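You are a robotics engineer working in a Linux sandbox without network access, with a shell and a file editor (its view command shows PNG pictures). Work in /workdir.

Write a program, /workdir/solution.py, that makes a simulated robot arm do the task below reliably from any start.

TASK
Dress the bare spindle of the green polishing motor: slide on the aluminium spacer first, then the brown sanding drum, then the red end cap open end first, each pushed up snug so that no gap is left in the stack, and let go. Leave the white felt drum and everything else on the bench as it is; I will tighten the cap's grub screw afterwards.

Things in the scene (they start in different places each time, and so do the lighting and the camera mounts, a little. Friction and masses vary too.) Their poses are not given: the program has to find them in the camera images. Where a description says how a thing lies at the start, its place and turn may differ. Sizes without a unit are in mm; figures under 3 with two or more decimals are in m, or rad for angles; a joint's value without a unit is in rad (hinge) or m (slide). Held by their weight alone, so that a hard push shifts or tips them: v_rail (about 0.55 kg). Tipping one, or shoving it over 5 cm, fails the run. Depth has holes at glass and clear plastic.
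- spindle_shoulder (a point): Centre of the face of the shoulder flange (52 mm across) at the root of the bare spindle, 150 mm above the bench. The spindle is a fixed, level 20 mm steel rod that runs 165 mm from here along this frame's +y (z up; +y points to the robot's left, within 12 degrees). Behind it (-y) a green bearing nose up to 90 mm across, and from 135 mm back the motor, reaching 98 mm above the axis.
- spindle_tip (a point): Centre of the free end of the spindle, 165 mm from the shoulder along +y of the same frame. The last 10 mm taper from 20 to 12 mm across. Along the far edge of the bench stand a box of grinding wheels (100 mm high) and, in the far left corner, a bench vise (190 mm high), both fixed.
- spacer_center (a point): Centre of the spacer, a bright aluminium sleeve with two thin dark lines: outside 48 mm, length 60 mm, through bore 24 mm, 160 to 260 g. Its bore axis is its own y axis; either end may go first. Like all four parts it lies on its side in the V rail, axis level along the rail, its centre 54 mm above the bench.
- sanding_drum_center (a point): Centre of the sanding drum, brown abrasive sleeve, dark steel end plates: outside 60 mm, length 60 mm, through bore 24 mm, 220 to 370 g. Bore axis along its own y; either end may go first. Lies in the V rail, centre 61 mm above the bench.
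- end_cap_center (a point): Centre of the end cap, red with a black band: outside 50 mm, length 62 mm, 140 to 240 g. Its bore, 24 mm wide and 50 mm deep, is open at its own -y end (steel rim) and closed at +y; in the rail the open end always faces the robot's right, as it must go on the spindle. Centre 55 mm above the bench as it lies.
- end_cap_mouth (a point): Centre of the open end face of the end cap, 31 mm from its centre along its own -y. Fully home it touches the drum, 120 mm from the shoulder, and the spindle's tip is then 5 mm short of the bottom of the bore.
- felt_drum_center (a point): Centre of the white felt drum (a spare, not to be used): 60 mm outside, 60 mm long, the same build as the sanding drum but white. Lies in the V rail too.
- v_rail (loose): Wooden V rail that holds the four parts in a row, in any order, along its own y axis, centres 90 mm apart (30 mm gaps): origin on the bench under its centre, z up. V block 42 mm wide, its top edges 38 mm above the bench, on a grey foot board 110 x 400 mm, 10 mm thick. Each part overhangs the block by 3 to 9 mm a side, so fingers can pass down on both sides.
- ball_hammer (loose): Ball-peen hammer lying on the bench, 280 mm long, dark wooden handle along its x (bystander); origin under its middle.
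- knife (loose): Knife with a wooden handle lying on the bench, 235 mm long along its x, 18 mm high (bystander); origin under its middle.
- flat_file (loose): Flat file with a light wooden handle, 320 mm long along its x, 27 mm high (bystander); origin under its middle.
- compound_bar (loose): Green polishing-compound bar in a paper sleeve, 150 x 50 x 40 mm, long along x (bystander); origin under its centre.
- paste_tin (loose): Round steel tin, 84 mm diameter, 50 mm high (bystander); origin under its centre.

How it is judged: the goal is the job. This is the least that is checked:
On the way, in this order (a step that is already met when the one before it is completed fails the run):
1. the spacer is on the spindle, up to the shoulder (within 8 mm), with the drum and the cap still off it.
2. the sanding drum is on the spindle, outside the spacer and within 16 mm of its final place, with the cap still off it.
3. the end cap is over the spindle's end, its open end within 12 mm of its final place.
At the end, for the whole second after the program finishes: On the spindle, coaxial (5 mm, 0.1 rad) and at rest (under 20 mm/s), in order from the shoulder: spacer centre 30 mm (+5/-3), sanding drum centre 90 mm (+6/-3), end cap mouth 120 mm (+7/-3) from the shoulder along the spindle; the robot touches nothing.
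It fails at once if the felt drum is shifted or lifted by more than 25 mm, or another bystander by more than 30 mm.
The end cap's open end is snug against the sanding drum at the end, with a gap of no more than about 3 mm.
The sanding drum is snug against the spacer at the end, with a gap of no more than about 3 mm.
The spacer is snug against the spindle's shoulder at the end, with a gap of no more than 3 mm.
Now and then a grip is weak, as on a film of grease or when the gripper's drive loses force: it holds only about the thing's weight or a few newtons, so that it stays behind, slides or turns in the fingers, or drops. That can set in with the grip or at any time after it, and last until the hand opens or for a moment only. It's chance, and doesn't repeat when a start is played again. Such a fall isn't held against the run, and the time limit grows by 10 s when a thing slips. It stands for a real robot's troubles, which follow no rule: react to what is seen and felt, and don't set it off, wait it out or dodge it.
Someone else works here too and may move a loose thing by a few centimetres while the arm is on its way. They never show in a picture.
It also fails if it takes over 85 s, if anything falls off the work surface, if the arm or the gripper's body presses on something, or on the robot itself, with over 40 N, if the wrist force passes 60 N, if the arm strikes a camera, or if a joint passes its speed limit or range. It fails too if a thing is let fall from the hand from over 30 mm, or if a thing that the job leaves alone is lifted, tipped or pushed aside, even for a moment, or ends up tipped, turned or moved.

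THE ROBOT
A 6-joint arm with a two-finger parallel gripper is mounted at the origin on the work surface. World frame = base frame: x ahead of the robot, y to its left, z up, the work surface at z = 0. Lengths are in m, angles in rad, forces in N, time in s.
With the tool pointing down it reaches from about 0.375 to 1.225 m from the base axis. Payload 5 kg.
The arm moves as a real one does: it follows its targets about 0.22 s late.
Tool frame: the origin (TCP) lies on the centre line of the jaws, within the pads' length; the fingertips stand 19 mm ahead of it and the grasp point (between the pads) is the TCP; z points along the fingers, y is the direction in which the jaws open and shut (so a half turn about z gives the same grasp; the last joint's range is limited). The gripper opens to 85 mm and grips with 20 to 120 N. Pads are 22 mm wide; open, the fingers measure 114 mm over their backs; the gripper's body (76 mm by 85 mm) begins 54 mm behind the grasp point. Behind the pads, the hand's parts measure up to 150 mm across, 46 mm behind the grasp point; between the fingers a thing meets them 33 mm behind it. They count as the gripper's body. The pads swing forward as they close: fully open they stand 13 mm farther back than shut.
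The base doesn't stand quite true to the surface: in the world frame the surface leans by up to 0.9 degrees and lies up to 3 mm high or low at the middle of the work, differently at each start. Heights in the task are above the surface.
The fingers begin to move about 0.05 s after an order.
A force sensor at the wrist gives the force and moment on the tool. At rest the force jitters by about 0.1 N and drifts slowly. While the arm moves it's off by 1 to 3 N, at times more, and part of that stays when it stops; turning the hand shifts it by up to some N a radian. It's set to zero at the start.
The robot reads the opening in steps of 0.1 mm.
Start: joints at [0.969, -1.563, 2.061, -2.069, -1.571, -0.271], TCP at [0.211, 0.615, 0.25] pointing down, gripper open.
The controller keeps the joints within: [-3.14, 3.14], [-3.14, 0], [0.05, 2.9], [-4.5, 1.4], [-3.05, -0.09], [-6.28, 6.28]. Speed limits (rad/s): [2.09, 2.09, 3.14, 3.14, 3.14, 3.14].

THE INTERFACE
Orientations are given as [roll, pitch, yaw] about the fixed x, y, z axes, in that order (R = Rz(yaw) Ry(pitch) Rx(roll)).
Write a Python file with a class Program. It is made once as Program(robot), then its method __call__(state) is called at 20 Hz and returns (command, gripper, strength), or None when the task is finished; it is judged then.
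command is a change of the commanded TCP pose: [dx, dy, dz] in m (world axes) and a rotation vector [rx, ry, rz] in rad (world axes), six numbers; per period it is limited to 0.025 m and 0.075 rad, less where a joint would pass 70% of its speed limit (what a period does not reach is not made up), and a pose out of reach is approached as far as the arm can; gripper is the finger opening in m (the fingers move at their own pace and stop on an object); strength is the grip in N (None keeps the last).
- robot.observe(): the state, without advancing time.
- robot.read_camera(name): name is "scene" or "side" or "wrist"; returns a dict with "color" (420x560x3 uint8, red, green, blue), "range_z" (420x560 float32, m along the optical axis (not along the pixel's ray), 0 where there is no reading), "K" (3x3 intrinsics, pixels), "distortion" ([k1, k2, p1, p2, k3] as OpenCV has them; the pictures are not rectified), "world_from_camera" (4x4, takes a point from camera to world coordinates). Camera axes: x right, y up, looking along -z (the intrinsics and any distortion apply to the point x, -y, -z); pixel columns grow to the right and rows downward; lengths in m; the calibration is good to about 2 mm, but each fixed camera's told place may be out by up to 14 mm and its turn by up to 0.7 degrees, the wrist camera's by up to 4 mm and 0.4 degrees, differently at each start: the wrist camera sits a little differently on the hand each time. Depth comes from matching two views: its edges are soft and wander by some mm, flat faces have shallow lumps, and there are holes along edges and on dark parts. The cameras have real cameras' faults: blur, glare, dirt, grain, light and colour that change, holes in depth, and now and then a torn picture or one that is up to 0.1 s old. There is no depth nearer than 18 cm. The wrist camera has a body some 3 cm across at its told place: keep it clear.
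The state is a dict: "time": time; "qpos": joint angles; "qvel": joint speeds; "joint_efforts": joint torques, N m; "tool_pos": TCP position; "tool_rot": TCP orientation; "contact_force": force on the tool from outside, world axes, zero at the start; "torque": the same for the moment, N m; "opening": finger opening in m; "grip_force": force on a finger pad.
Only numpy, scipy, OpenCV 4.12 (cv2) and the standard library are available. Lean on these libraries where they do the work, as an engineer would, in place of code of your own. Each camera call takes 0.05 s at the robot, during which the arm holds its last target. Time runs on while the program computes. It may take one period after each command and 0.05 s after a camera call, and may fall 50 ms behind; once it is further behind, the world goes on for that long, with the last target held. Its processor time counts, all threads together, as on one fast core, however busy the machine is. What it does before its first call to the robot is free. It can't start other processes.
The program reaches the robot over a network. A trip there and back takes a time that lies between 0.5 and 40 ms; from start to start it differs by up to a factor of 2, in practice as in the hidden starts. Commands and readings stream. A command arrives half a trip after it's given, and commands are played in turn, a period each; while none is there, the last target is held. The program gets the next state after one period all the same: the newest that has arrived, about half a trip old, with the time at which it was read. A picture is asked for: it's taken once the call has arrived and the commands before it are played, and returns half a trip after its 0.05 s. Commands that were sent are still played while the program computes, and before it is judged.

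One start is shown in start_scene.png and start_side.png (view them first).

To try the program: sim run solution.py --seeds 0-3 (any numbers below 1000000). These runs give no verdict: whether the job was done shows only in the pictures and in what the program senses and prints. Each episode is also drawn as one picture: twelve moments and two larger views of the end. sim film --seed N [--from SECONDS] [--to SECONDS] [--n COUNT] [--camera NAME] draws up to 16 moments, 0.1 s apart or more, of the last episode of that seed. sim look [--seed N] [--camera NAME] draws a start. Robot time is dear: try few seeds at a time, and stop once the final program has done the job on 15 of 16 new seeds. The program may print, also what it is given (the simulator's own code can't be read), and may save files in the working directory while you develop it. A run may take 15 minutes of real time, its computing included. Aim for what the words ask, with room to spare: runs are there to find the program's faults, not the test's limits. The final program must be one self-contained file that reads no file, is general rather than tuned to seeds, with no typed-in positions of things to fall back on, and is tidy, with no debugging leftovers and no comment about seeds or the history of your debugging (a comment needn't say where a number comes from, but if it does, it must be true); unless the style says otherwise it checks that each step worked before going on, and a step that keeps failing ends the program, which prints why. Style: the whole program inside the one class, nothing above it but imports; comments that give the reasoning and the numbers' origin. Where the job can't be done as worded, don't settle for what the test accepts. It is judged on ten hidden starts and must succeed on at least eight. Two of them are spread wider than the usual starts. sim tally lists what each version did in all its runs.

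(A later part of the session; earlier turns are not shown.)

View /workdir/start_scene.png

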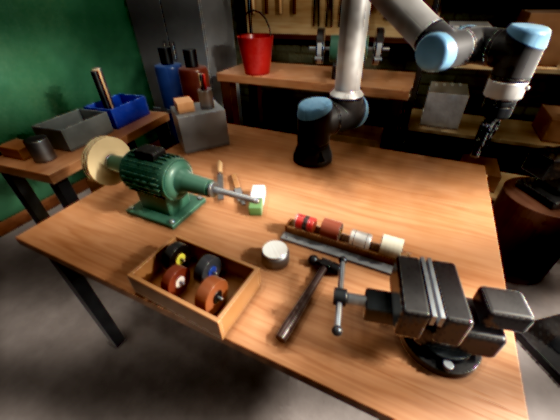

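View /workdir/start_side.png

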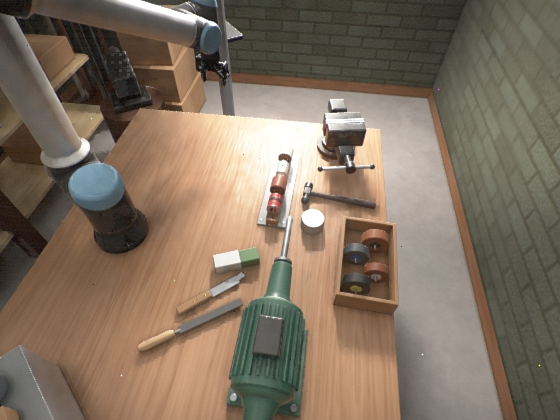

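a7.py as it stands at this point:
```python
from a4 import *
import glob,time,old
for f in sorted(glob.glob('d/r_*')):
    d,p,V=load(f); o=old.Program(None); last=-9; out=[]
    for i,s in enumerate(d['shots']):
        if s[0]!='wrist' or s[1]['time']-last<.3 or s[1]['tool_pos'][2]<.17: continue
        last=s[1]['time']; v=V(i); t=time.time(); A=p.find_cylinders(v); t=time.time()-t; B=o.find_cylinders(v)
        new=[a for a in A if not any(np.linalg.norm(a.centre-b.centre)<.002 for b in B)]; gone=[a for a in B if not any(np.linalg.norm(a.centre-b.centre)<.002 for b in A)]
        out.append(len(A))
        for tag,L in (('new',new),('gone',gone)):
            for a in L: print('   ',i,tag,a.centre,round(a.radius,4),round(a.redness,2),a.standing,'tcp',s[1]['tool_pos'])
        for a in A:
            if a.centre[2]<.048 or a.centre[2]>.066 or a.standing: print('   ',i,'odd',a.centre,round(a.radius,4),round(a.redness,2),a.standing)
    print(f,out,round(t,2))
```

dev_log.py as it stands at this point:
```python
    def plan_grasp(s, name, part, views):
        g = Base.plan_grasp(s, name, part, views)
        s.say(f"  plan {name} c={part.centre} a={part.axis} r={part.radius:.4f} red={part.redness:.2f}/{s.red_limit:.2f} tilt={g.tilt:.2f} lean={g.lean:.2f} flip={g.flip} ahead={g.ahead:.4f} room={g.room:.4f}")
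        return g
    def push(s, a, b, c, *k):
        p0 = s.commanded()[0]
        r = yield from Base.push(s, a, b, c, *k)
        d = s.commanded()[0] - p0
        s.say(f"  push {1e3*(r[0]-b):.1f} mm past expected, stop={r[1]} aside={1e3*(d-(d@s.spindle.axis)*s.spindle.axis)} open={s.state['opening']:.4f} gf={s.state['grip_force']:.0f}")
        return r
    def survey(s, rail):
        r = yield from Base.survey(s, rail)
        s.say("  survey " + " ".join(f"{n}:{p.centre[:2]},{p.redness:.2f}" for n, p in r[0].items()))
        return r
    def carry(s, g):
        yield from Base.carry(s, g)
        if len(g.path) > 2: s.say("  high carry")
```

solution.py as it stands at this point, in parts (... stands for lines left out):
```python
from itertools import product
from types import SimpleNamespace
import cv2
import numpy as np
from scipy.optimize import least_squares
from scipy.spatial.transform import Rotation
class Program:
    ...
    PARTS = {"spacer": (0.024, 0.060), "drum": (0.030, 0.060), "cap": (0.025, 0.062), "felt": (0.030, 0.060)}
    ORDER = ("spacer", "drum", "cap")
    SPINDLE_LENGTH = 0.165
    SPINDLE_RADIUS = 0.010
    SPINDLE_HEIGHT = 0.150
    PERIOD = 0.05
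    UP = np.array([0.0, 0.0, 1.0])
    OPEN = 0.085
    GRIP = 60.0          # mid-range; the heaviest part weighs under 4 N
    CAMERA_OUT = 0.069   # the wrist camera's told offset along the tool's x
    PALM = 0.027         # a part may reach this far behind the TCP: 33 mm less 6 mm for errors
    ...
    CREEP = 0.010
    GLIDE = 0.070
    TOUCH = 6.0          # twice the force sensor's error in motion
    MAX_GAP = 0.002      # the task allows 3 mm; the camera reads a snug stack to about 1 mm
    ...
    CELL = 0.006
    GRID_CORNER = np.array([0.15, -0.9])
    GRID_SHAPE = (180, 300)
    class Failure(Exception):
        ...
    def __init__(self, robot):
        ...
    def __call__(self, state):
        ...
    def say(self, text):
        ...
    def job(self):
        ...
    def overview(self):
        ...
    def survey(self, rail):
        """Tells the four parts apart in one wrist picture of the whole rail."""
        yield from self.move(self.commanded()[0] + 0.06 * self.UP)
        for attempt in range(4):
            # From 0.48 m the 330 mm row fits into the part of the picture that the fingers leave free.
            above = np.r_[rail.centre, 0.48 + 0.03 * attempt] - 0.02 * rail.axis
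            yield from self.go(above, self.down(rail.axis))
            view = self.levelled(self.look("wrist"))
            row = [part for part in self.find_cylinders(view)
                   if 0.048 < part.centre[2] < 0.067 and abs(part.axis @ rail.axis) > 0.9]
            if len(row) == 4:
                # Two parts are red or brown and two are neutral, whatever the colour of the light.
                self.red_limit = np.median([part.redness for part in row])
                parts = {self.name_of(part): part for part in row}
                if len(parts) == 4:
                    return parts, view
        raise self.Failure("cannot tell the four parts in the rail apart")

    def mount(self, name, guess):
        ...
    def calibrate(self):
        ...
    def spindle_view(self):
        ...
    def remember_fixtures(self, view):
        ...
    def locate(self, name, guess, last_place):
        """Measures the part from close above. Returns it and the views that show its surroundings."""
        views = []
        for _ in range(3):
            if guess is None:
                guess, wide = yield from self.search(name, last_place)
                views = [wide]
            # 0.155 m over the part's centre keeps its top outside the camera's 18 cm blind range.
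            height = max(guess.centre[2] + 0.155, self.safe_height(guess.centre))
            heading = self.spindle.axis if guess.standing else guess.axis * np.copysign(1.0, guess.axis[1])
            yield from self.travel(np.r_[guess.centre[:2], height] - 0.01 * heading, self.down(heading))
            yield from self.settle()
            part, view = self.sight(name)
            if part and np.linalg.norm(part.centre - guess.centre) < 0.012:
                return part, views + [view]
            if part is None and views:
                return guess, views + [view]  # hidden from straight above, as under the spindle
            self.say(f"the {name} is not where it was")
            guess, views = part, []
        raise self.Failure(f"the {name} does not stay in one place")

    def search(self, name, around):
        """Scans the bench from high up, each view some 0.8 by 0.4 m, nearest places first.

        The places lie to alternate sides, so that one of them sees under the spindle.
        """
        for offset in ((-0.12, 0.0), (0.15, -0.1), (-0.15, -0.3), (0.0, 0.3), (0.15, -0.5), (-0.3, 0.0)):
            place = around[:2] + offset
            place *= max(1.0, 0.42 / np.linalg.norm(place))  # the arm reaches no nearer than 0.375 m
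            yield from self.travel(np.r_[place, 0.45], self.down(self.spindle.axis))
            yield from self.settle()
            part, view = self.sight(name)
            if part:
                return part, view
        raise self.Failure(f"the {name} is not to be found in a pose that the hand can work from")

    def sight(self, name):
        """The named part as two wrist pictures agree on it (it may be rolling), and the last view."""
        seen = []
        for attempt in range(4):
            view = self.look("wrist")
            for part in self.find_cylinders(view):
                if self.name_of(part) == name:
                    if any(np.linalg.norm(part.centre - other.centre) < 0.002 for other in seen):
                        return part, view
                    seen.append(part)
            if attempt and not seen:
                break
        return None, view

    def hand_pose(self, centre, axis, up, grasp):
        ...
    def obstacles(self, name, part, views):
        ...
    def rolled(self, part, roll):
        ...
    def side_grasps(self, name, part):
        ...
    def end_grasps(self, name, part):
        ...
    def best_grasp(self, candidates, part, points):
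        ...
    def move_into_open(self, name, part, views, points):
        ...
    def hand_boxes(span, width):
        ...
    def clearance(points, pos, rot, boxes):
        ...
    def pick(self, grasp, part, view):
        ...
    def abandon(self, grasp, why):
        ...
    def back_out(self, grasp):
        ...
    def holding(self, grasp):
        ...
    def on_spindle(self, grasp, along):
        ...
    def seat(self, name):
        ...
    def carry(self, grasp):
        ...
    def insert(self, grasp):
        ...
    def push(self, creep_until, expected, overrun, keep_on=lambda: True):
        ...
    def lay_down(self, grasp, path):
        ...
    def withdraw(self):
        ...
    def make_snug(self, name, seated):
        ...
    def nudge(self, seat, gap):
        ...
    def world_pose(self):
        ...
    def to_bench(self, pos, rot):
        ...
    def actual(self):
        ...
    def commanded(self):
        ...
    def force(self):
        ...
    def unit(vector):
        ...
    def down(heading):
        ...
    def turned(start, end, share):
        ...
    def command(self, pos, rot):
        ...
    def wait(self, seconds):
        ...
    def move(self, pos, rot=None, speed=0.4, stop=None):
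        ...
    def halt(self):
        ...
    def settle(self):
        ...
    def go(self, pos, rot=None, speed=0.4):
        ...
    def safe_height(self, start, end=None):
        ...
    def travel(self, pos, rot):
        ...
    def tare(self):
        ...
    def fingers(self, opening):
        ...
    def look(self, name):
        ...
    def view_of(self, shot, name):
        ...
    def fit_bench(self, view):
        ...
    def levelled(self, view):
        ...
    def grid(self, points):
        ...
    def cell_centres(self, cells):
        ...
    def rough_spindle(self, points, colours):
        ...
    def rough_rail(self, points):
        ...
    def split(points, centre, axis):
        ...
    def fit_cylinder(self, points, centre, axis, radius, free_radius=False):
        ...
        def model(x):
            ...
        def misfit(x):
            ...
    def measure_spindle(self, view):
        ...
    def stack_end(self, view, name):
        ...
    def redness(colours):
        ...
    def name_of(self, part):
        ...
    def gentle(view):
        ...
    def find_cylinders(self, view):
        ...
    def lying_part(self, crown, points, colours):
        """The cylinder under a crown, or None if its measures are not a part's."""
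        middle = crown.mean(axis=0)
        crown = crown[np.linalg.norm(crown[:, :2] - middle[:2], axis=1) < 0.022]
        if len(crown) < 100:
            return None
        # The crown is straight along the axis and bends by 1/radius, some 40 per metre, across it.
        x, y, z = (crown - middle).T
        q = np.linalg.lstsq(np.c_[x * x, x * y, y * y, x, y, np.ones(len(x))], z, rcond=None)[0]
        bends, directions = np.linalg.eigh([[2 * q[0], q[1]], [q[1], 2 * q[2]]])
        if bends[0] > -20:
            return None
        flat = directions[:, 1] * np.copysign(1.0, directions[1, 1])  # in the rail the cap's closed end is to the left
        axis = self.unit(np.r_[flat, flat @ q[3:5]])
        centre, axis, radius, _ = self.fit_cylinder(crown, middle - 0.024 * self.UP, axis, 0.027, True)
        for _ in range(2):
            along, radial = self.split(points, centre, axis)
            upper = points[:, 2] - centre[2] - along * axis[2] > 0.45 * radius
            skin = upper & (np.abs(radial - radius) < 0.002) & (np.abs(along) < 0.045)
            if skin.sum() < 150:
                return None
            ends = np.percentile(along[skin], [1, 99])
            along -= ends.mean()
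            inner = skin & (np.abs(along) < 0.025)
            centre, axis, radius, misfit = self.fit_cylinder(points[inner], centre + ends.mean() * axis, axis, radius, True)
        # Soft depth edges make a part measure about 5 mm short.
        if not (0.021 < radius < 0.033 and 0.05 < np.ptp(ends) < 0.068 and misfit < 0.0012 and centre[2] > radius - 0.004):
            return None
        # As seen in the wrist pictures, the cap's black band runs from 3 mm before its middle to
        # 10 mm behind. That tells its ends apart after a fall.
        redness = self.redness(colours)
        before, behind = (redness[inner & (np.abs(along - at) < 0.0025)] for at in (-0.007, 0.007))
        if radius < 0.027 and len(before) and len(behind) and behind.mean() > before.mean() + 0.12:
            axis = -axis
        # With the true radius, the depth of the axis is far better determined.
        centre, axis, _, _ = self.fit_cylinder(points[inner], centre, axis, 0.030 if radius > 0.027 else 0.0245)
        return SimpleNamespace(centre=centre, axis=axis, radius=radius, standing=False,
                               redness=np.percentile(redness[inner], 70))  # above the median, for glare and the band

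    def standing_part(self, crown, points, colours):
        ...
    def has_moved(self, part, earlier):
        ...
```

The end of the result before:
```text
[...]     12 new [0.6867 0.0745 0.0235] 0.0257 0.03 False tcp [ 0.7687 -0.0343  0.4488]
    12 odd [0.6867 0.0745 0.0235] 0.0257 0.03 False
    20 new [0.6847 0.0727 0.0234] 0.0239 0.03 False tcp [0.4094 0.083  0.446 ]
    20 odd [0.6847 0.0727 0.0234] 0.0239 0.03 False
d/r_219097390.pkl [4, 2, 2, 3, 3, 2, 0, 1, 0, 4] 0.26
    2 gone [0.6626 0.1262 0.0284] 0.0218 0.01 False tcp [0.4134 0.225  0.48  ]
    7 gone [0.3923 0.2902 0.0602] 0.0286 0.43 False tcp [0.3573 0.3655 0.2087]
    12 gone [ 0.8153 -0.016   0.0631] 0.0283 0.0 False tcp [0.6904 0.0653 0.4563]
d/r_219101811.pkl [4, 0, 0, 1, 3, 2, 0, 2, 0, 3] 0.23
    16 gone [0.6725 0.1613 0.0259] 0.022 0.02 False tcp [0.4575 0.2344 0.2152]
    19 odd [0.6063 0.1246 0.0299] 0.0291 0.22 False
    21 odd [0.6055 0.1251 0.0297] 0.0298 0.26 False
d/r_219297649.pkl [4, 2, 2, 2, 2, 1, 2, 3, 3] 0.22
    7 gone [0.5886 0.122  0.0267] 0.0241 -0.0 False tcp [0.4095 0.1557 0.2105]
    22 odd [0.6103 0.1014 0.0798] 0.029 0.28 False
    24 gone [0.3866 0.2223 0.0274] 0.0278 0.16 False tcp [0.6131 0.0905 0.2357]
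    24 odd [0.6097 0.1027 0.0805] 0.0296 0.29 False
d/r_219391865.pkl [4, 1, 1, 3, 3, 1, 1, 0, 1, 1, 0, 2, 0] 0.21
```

```bash
cd /workdir; cat ed.py - > e3.py <<'E'
rep('''        # As seen in the wrist pictures, the cap's''','''        # A patch of a wheel or the tin can fit too. A part fills its whole crown, on both flanks.
        along, radial = self.split(points, centre, axis)
        across = (points - centre) @ self.unit(np.cross(axis, self.UP))
        over = (np.abs(along) < 0.022) & (np.abs(across) < 0.6 * radius) & (points[:, 2] > centre[2]) & (radial < radius + 0.01)
        fitting = over & (np.abs(radial - radius) < 0.0025)
        patches = np.histogram2d(along[fitting], across[fitting] / radius, (2, 4), ((-0.022, 0.022), (-0.6, 0.6)))[0]
        if fitting.sum() < 0.9 * over.sum() or patches.min() < 0.2 * patches.mean():
            return None
        # As seen in the wrist pictures, the cap's''')
rep('''            along -= ends.mean()
            inner = skin & (np.abs(along) < 0.025)
''','''            inner = skin & (np.abs(along - ends.mean()) < 0.025)
''')
rep('''            row = [part for part in self.find_cylinders(view)
                   if 0.048 < part.centre[2] < 0.067 and abs(part.axis @ rail.axis) > 0.9]
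''','''            # The row is allowed the few centimetres by which someone may have moved it meanwhile.
            row = [part for part in self.find_cylinders(view) if 0.048 < part.centre[2] < 0.067
                   and self.split(part.centre, np.r_[rail.centre, 0.057], rail.axis)[1] < 0.1]
''')
rep('''                    return parts, view
''','''                    return parts, view
            if len(row) == 3:  # the fourth is probably out of the picture; try further to either end
                rail.centre = np.mean([part.centre[:2] for part in row], axis=0) + (-1) ** attempt * 0.045 * rail.axis[:2]
''')
rep('''            part, view = self.sight(name)
            if part and np''','''            part, view = self.sight(name, guess.centre)
            if part and np''')
rep('''            if part is None and views:
                return guess, views + [view]  # hidden from straight above, as under the spindle
''','''            if part is None and views and np.linalg.norm((self.fixtures - guess.centre)[:, :2], axis=1).min() < 0.05:
                return guess, views + [view]  # hidden from straight above, as under the spindle
''')
rep('part, view = self.sight(name)\n','part, view = self.sight(name, around)\n')
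rep('def sight(self, name):','def sight(self, name, around):')
rep('''            for part in self.find_cylinders(view):
                if self.name_of(part) == name:
                    if any(np.linalg.norm(part.centre - other.centre) < 0.002 for other in seen):
                        return part, view
                    seen.append(part)
            if attempt and not seen:
''','''            parts = [part for part in self.find_cylinders(view) if self.name_of(part) == name]
            if parts:
                part = min(parts, key=lambda found: np.linalg.norm(found.centre - around))
                if any(np.linalg.norm(part.centre - other.centre) < 0.002 for other in seen):
                    return part, view
                seen.append(part)
            elif attempt and not seen:
''')
open('solution.py','w').write(s)
E
cp solution.py old.py; python3 e3.py; sed -i 's/s\[1\]\[.time.\]-last<.3 or //' a7.py; OMP_NUM_THREADS=1 python3 a7.py
```

```text
d/r_217302812.pkl [4, 0, 0, 2, 0] 0.27
d/r_217432805.pkl [4, 0, 0, 2, 0, 2, 0, 1, 0] 0.29
    13 gone [0.5226 0.2837 0.0547] 0.0249 0.39 False tcp [0.4856 0.353  0.2188]
    14 gone [0.5227 0.2839 0.0547] 0.0248 0.39 False tcp [0.4856 0.353  0.2188]
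d/r_218222923.pkl [4, 0, 0, 0, 0, 2, 2, 0, 0, 0, 2, 2, 0, 0, 0, 1, 1, 0, 0, 0] 0.21
    13 gone [0.4258 0.2399 0.0599] 0.0309 0.02 False tcp [0.4095 0.3198 0.2151]
    14 gone [0.426  0.2399 0.0599] 0.0311 0.02 False tcp [0.4095 0.3198 0.2151]
d/r_218227489.pkl [4, 1, 1, 0, 0, 2, 2, 0, 0, 0, 1, 1, 0, 0, 0, 2, 2, 0, 0, 0] 0.25
d/r_218239207.pkl [4, 0, 0, 0, 0, 2, 2, 0, 0, 0, 1, 1, 0, 0, 0, 1, 1, 0, 0, 0] 0.25
    13 gone [0.5706 0.2602 0.0607] 0.0296 0.02 False tcp [0.5688 0.3379 0.215 ]
    14 gone [0.5704 0.2599 0.0606] 0.0299 0.02 False tcp [0.5688 0.3379 0.215 ]
d/r_218242790.pkl [4, 0, 0, 0, 0, 2, 2, 0, 0, 0, 2, 2, 0, 0, 0, 1, 1, 0, 0, 0] 0.17
d/r_218582346.pkl [4, 0, 0, 0, 0, 2, 2, 0, 0, 0, 2, 2, 0, 0, 0, 2, 2, 0, 0, 0] 0.32
d/r_218597452.pkl [4, 1, 1, 0, 0, 2, 2, 0, 0, 0, 3, 3, 0, 0, 0, 1, 1, 0, 0, 0] 0.26
    13 gone [0.5381 0.371  0.0609] 0.0297 0.02 False tcp [0.5477 0.4481 0.2151]
    14 gone [0.538  0.3709 0.0608] 0.0299 0.02 False tcp [0.5477 0.4481 0.2151]
d/r_218599309.pkl [4, 0, 0, 0, 0, 2, 2, 0, 0, 0, 1, 1, 0, 0, 0, 2, 2, 0, 0, 0] 0.35
    7 gone [0.3783 0.3265 0.061 ] 0.0295 -0.03 False tcp [0.3354 0.3903 0.2118]
d/r_218602803.pkl [4, 0, 0, 0, 0, 1, 1, 0, 0, 0, 2, 2, 0, 0, 0, 2, 2, 0, 0, 0] 0.24
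    2 gone [ 0.8825 -0.1143  0.0572] 0.0314 0.27 False tcp [0.4435 0.2295 0.48  ]
    7 gone [0.4331 0.1925 0.0605] 0.0297 0.01 False tcp [0.4455 0.2683 0.2104]
    8 gone [0.433  0.1923 0.0604] 0.0308 0.01 False tcp [0.4455 0.2683 0.2104]
d/r_218860497.pkl [4, 1, 1, 0, 0, 2, 2, 0, 0, 0, 2, 2, 0, 0, 0, 1, 1, 0, 0, 0] 0.39
    16 gone [0.4909 0.1738 0.056 ] 0.025 0.36 False tcp [0.4792 0.2508 0.2147]
    17 gone [0.4907 0.1739 0.056 ] 0.0257 0.36 False tcp [0.4792 0.2508 0.2147]
    22 gone [0.5091 0.0851 0.0614] 0.0297 0.01 False tcp [0.4972 0.1664 0.2099]
    23 gone [0.509  0.0849 0.0613] 0.0303 0.01 False tcp [0.4972 0.1664 0.2099]
d/r_218907392.pkl [4, 1, 1, 0, 0, 2, 2, 0, 0, 0, 0, 0, 0, 1, 1, 0, 0, 0, 1, 1, 1, 1, 1] 0.26
    5 gone [0.4276 0.048  0.0537] 0.0237 0.43 False tcp [ 0.6303 -0.0855  0.3095]
    6 gone [0.4283 0.048  0.0541] 0.0237 0.42 False tcp [ 0.6303 -0.0855  0.3095]
    7 gone [0.4358 0.0107 0.055 ] 0.0252 0.43 False tcp [0.4167 0.0865 0.2041]
    8 gone [0.4356 0.0109 0.055 ] 0.0251 0.43 False tcp [0.4167 0.0865 0.2041]
    10 odd [0.6854 0.0735 0.0231] 0.022 0.03 False
    11 odd [0.6852 0.074  0.0231] 0.0234 0.03 False
    12 odd [0.6867 0.0745 0.0235] 0.0257 0.03 False
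    13 odd [0.6867 0.0748 0.0235] 0.0247 0.04 False
    20 odd [0.6847 0.0727 0.0234] 0.0239 0.03 False
    21 odd [0.6847 0.0735 0.023 ] 0.0237 0.03 False
d/r_219097390.pkl [4, 2, 2, 1, 1, 2, 2, 3, 3, 2, 2, 0, 0, 1, 1, 0, 0, 4, 4] 0.4
    8 gone [0.3931 0.2887 0.0602] 0.0298 0.44 False tcp [0.3573 0.3655 0.2087]
d/r_219101811.pkl [4, 0, 0, 0, 0, 1, 1, 3, 3, 2, 2, 0, 0, 2, 2, 0, 0, 3, 3] 0.34
    16 gone [0.481  0.1576 0.0604] 0.0313 0.03 False tcp [0.4575 0.2344 0.2152]
    17 gone [0.4809 0.1578 0.0603] 0.0298 0.03 False tcp [0.4575 0.2344 0.2152]
    19 odd [0.6063 0.1246 0.0299] 0.0291 0.22 False
    20 odd [0.6061 0.1254 0.0299] 0.0285 0.22 False
    21 odd [0.6055 0.1251 0.0297] 0.0298 0.26 False
    22 odd [0.6057 0.1251 0.0299] 0.0299 0.26 False
d/r_219297649.pkl [4, 2, 2, 2, 2, 2, 2, 2, 2, 1, 1, 1, 1, 1, 3, 3, 3, 3] 0.44
    10 gone [0.4343 0.0828 0.0613] 0.0304 0.28 False tcp [0.4065 0.1537 0.2106]
    11 gone [0.4341 0.0829 0.0614] 0.0301 0.28 False tcp [0.4065 0.1537 0.2106]
    22 odd [0.6103 0.1014 0.0798] 0.029 0.28 False
    23 odd [0.6107 0.1016 0.08  ] 0.0292 0.28 False
    24 odd [0.6097 0.1027 0.0805] 0.0296 0.29 False
    25 odd [0.6099 0.1026 0.0806] 0.0297 0.29 False
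d/r_219391865.pkl [4, 1, 1, 1, 1, 3, 3, 2, 2, 1, 1, 1, 1, 1, 0, 0, 0, 1, 2, 1, 1, 0, 0, 0, 2, 2, 0, 0, 0] 0.27
```

```bash
cd /workdir; python3 - <<'E'
s=open('dev_log.py').read()
a=s.index('    def plan_grasp'); b=s.index('    def push')
s='''    def best_grasp(s, c, part, pts):
        g = Base.best_grasp(s, c, part, pts)
        s.say(f"  plan c={part.centre} a={part.axis} st={part.standing} red={part.redness:.2f}/{s.red_limit:.2f} " + (f"{g.name} tilt={g.tilt:.2f} lean={g.lean:.2f} flip={g.flip} ahead={g.ahead:.4f} cost={g.cost:.2f}" if g else "NONE"))
        return g
'''+s[b:]
open('dev_log.py','w').write(s)
s=open('dev_fault.py').read()
s+='''        if f and f[0] == 'tip':
            s.FAULTS.pop(g.name); s.say('dev: TIP DROP')
            yield from s.go(s.commanded()[0] - f[1] * s.spindle.axis)
            s.openfor = 5
            yield from s.wait(0.8)
'''
open('dev_fault.py','w').write(s)
E
cat > mk.sh <<'E'
cat solution.py dev_tail.py dev_log.py > $1; sed "s/@@/$2/" dev_fault.py >> $1
E
sh mk.sh f1.py "spacer=('drop',14)"; sh mk.sh f2.py "drum=('drop',16)"; sh mk.sh f3.py "cap=('tip',0.012)"
sim run f1.py --seeds 11 | cut -c1-190;  sim run f2.py --seeds 14 | cut -c1-190; sim run f3.py --seeds 15-16 | cut -c1-190
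```

```text
seed 11: ran (23.27 s, 0.44 s of it while the program computed)
  peaks (forces smoothed over 0.04 s; joint_speed as a share of its limit): {'wrist_N': 10.22, 'joint_speed': 0.44}
  printed:
      2.8 s    survey drum:[0.3717 0.2669],0.27 felt:[0.393  0.1814],0.01 spacer:[0.4155 0.0953],0.01 cap:[0.438  0.0089],0.41
     11.8 s    plan c=[0.4131 0.0985 0.0523] a=[-0.252   0.9677 -0.0021] st=False red=0.01/0.14 spacer tilt=0.00 lean=0.00 flip=1 ahead=-0.0030 cost=0.00
     16.2 s  dev: DROP at [0.502  0.0837 0.1476]
     17.1 s  the spacer fell on the way
     21.7 s    plan c=[0.6803 0.0836 0.0227] a=[-0.2263  0.9741  0.0012] st=False red=0.04/0.14 NONE
     21.7 s    plan c=[0.6803 0.0836 0.0227] a=[-0.2263  0.9741  0.0012] st=False red=0.04/0.14 spacer tilt=0.26 lean=0.00 flip=1 ahead=0.0030 cost=0.65
     21.7 s  stopped: there is no bare bench near the spacer to move it to
    d/r_219956373.pkl
seed 11 drawn, picture: /workdir/pics/film_22_11.png
1 run
seed 14: ran (84.83 s, 0.63 s of it while the program computed)
  peaks (forces smoothed over 0.04 s; joint_speed as a share of its limit): {'wrist_N': 22.74, 'joint_speed': 0.4}
  printed:
      2.8 s    survey drum:[0.4564 0.2431],0.20 felt:[0.4802 0.1556],0.03 cap:[0.5045 0.0699],0.31 spacer:[ 0.5272 -0.014 ],0.03
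     11.5 s    plan c=[ 0.5296 -0.0137  0.0528] a=[-0.2747  0.9615  0.0039] st=False red=0.03/0.11 spacer tilt=0.00 lean=0.00 flip=1 ahead=-0.0030 cost=0.00
     17.6 s    high carry
     24.5 s    push 7.8 mm past expected, stop=False aside=[ 0.  0. -0.] open=0.0474 gf=31
     26.6 s  the spacer is on the spindle, gap 0.1 mm, not felt to seat
     30.9 s    push -0.2 mm past expected, stop=True aside=[-0. -0. -0.] open=0.0300 gf=5
     32.7 s  the spacer is on the spindle, gap -0.1 mm, felt to seat
     34.6 s    plan c=[0.4565 0.2458 0.0606] a=[-0.2676  0.9635  0.0045] st=False red=0.24/0.11 drum tilt=0.00 lean=0.00 flip=1 ahead=0.0030 cost=0.00
     38.9 s  dev: DROP at [0.5443 0.1708 0.1529]
     39.7 s  the drum fell on the way
     44.2 s    plan c=[0.6051 0.1291 0.0298] a=[-0.0846  0.9964  0.0022] st=False red=0.27/0.11 NONE
     44.2 s    plan c=[0.6051 0.1291 0.0298] a=[-0.0846  0.9964  0.0022] st=False red=0.27/0.11 drum tilt=0.26 lean=0.00 flip=-1 ahead=0.0030 cost=0.31
     44.2 s  the drum is hemmed in; moving it into the open
     61.6 s    plan c=[0.7943 0.1893 0.0298] a=[-0.0867  0.9962  0.0011] st=False red=0.27/0.11 drum tilt=0.00 lean=0.00 flip=1 ahead=0.0030 cost=0.00
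     72.4 s    push -0.6 mm past expected, stop=True aside=[-0.  0.  0.] open=0.0587 gf=66
     74.4 s  the drum is on the spindle, gap -0.5 mm, felt to seat
     75.9 s    plan c=[0.5065 0.0712 0.0553] a=[-0.2587  0.966  -0.0029] st=False red=0.38/0.11 cap tilt=0.00 lean=0.00 flip=1 ahead=-0.0020 cost=0.00
     82.0 s    high carry
     83.5 s  dev: out of time
    d/r_220340725.pkl
seed 14 drawn, picture: /workdir/pics/film_23_14.png
1 run
seed 15: ran (71.54 s, 0.31 s of it while the program computed)
  peaks (forces smoothed over 0.04 s; joint_speed as a share of its limit): {'wrist_N': 33.36, 'joint_speed': 0.4}
  printed:
      2.6 s    survey felt:[0.5504 0.3103],0.00 drum:[0.5878 0.2272],0.25 spacer:[0.5149 0.3901],0.00 cap:[0.6243 0.1463],0.41
     12.1 s    plan c=[0.5174 0.3959 0.053 ] a=[-0.4214  0.9069  0.0001] st=False red=0.01/0.13 spacer tilt=0.00 lean=0.00 flip=1 ahead=-0.0030 cost=0.00
     24.9 s    push 7.8 mm past expected, stop=False aside=[ 0.  0. -0.] open=0.0475 gf=27
     26.9 s  the spacer is on the spindle, gap 0.0 mm, not felt to seat
     31.3 s    push 0.0 mm past expected, stop=True aside=[-0.2793 -0.0439  0.6848] open=0.0300 gf=4
     33.2 s  the spacer is on the spindle, gap -0.0 mm, felt to seat
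     35.1 s    plan c=[0.5926 0.2314 0.0607] a=[-0.4118  0.9113 -0.0033] st=False red=0.24/0.13 drum tilt=0.00 lean=0.00 flip=1 ahead=0.0030 cost=0.00
     45.7 s    push -0.3 mm past expected, stop=True aside=[-0.  0. -0.] open=0.0587 gf=65
     47.7 s  the drum is on the spindle, gap -0.7 mm, felt to seat
     49.4 s    plan c=[0.6304 0.1502 0.0553] a=[-0.4074  0.9132 -0.006 ] st=False red=0.41/0.13 cap tilt=0.01 lean=0.00 flip=1 ahead=-0.0020 cost=0.01
     54.2 s  dev: TIP DROP
     55.6 s  the cap fell on the way
     69.9 s  stopped: the cap is not to be found in a pose that the hand can work from
    d/r_220716878.pkl
seed 16: ran (57.09 s, 0.62 s of it while the program computed)
  peaks (forces smoothed over 0.04 s; joint_speed as a share of its limit): {'wrist_N': 23.12, 'joint_speed': 0.42}
  printed:
      2.9 s    survey felt:[0.4488 0.0372],0.02 drum:[ 0.4248 -0.0459],0.26 spacer:[0.4973 0.2104],0.02 cap:[0.4734 0.1282],0.34
     11.6 s    plan c=[0.4983 0.2134 0.0529] a=[ 0.2888  0.9574 -0.0008] st=False red=0.03/0.14 spacer tilt=0.00 lean=0.00 flip=1 ahead=-0.0030 cost=0.00
     23.1 s    push -1.2 mm past expected, stop=True aside=[ 0. -0.  0.] open=0.0470 gf=62
     25.2 s  the spacer is on the spindle, gap 0.3 mm, felt to seat
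     26.7 s    plan c=[ 0.4266 -0.0446  0.0607] a=[0.2854 0.9584 0.0018] st=False red=0.23/0.14 drum tilt=0.00 lean=0.00 flip=1 ahead=0.0030 cost=0.00
     33.3 s    high carry
     38.8 s    push -0.7 mm past expected, stop=True aside=[ 0. -0.  0.] open=0.0587 gf=65
     40.8 s  the drum is on the spindle, gap -0.5 mm, felt to seat
     42.6 s    plan c=[0.4759 0.13   0.0553] a=[ 0.2788  0.9603 -0.0042] st=False red=0.36/0.14 cap tilt=0.00 lean=0.00 flip=1 ahead=-0.0020 cost=0.00
     47.7 s  dev: TIP DROP
     49.0 s  the cap fell on the way
     55.4 s    plan c=[ 0.6338 -0.0109  0.0256] a=[ 0.1743  0.9845 -0.0192] st=False red=0.27/0.14 NONE
     55.4 s    plan c=[ 0.6338 -0.0109  0.0256] a=[ 0.1743  0.9845 -0.0192] st=False red=0.27/0.14 NONE
     55.4 s  stopped: the cap lies where the hand cannot get at it
    d/r_220627477.pkl
seed 15 drawn, picture: /workdir/pics/film_25_15.png
seed 16 drawn, picture: /workdir/pics/film_25_16.png
2 run
```

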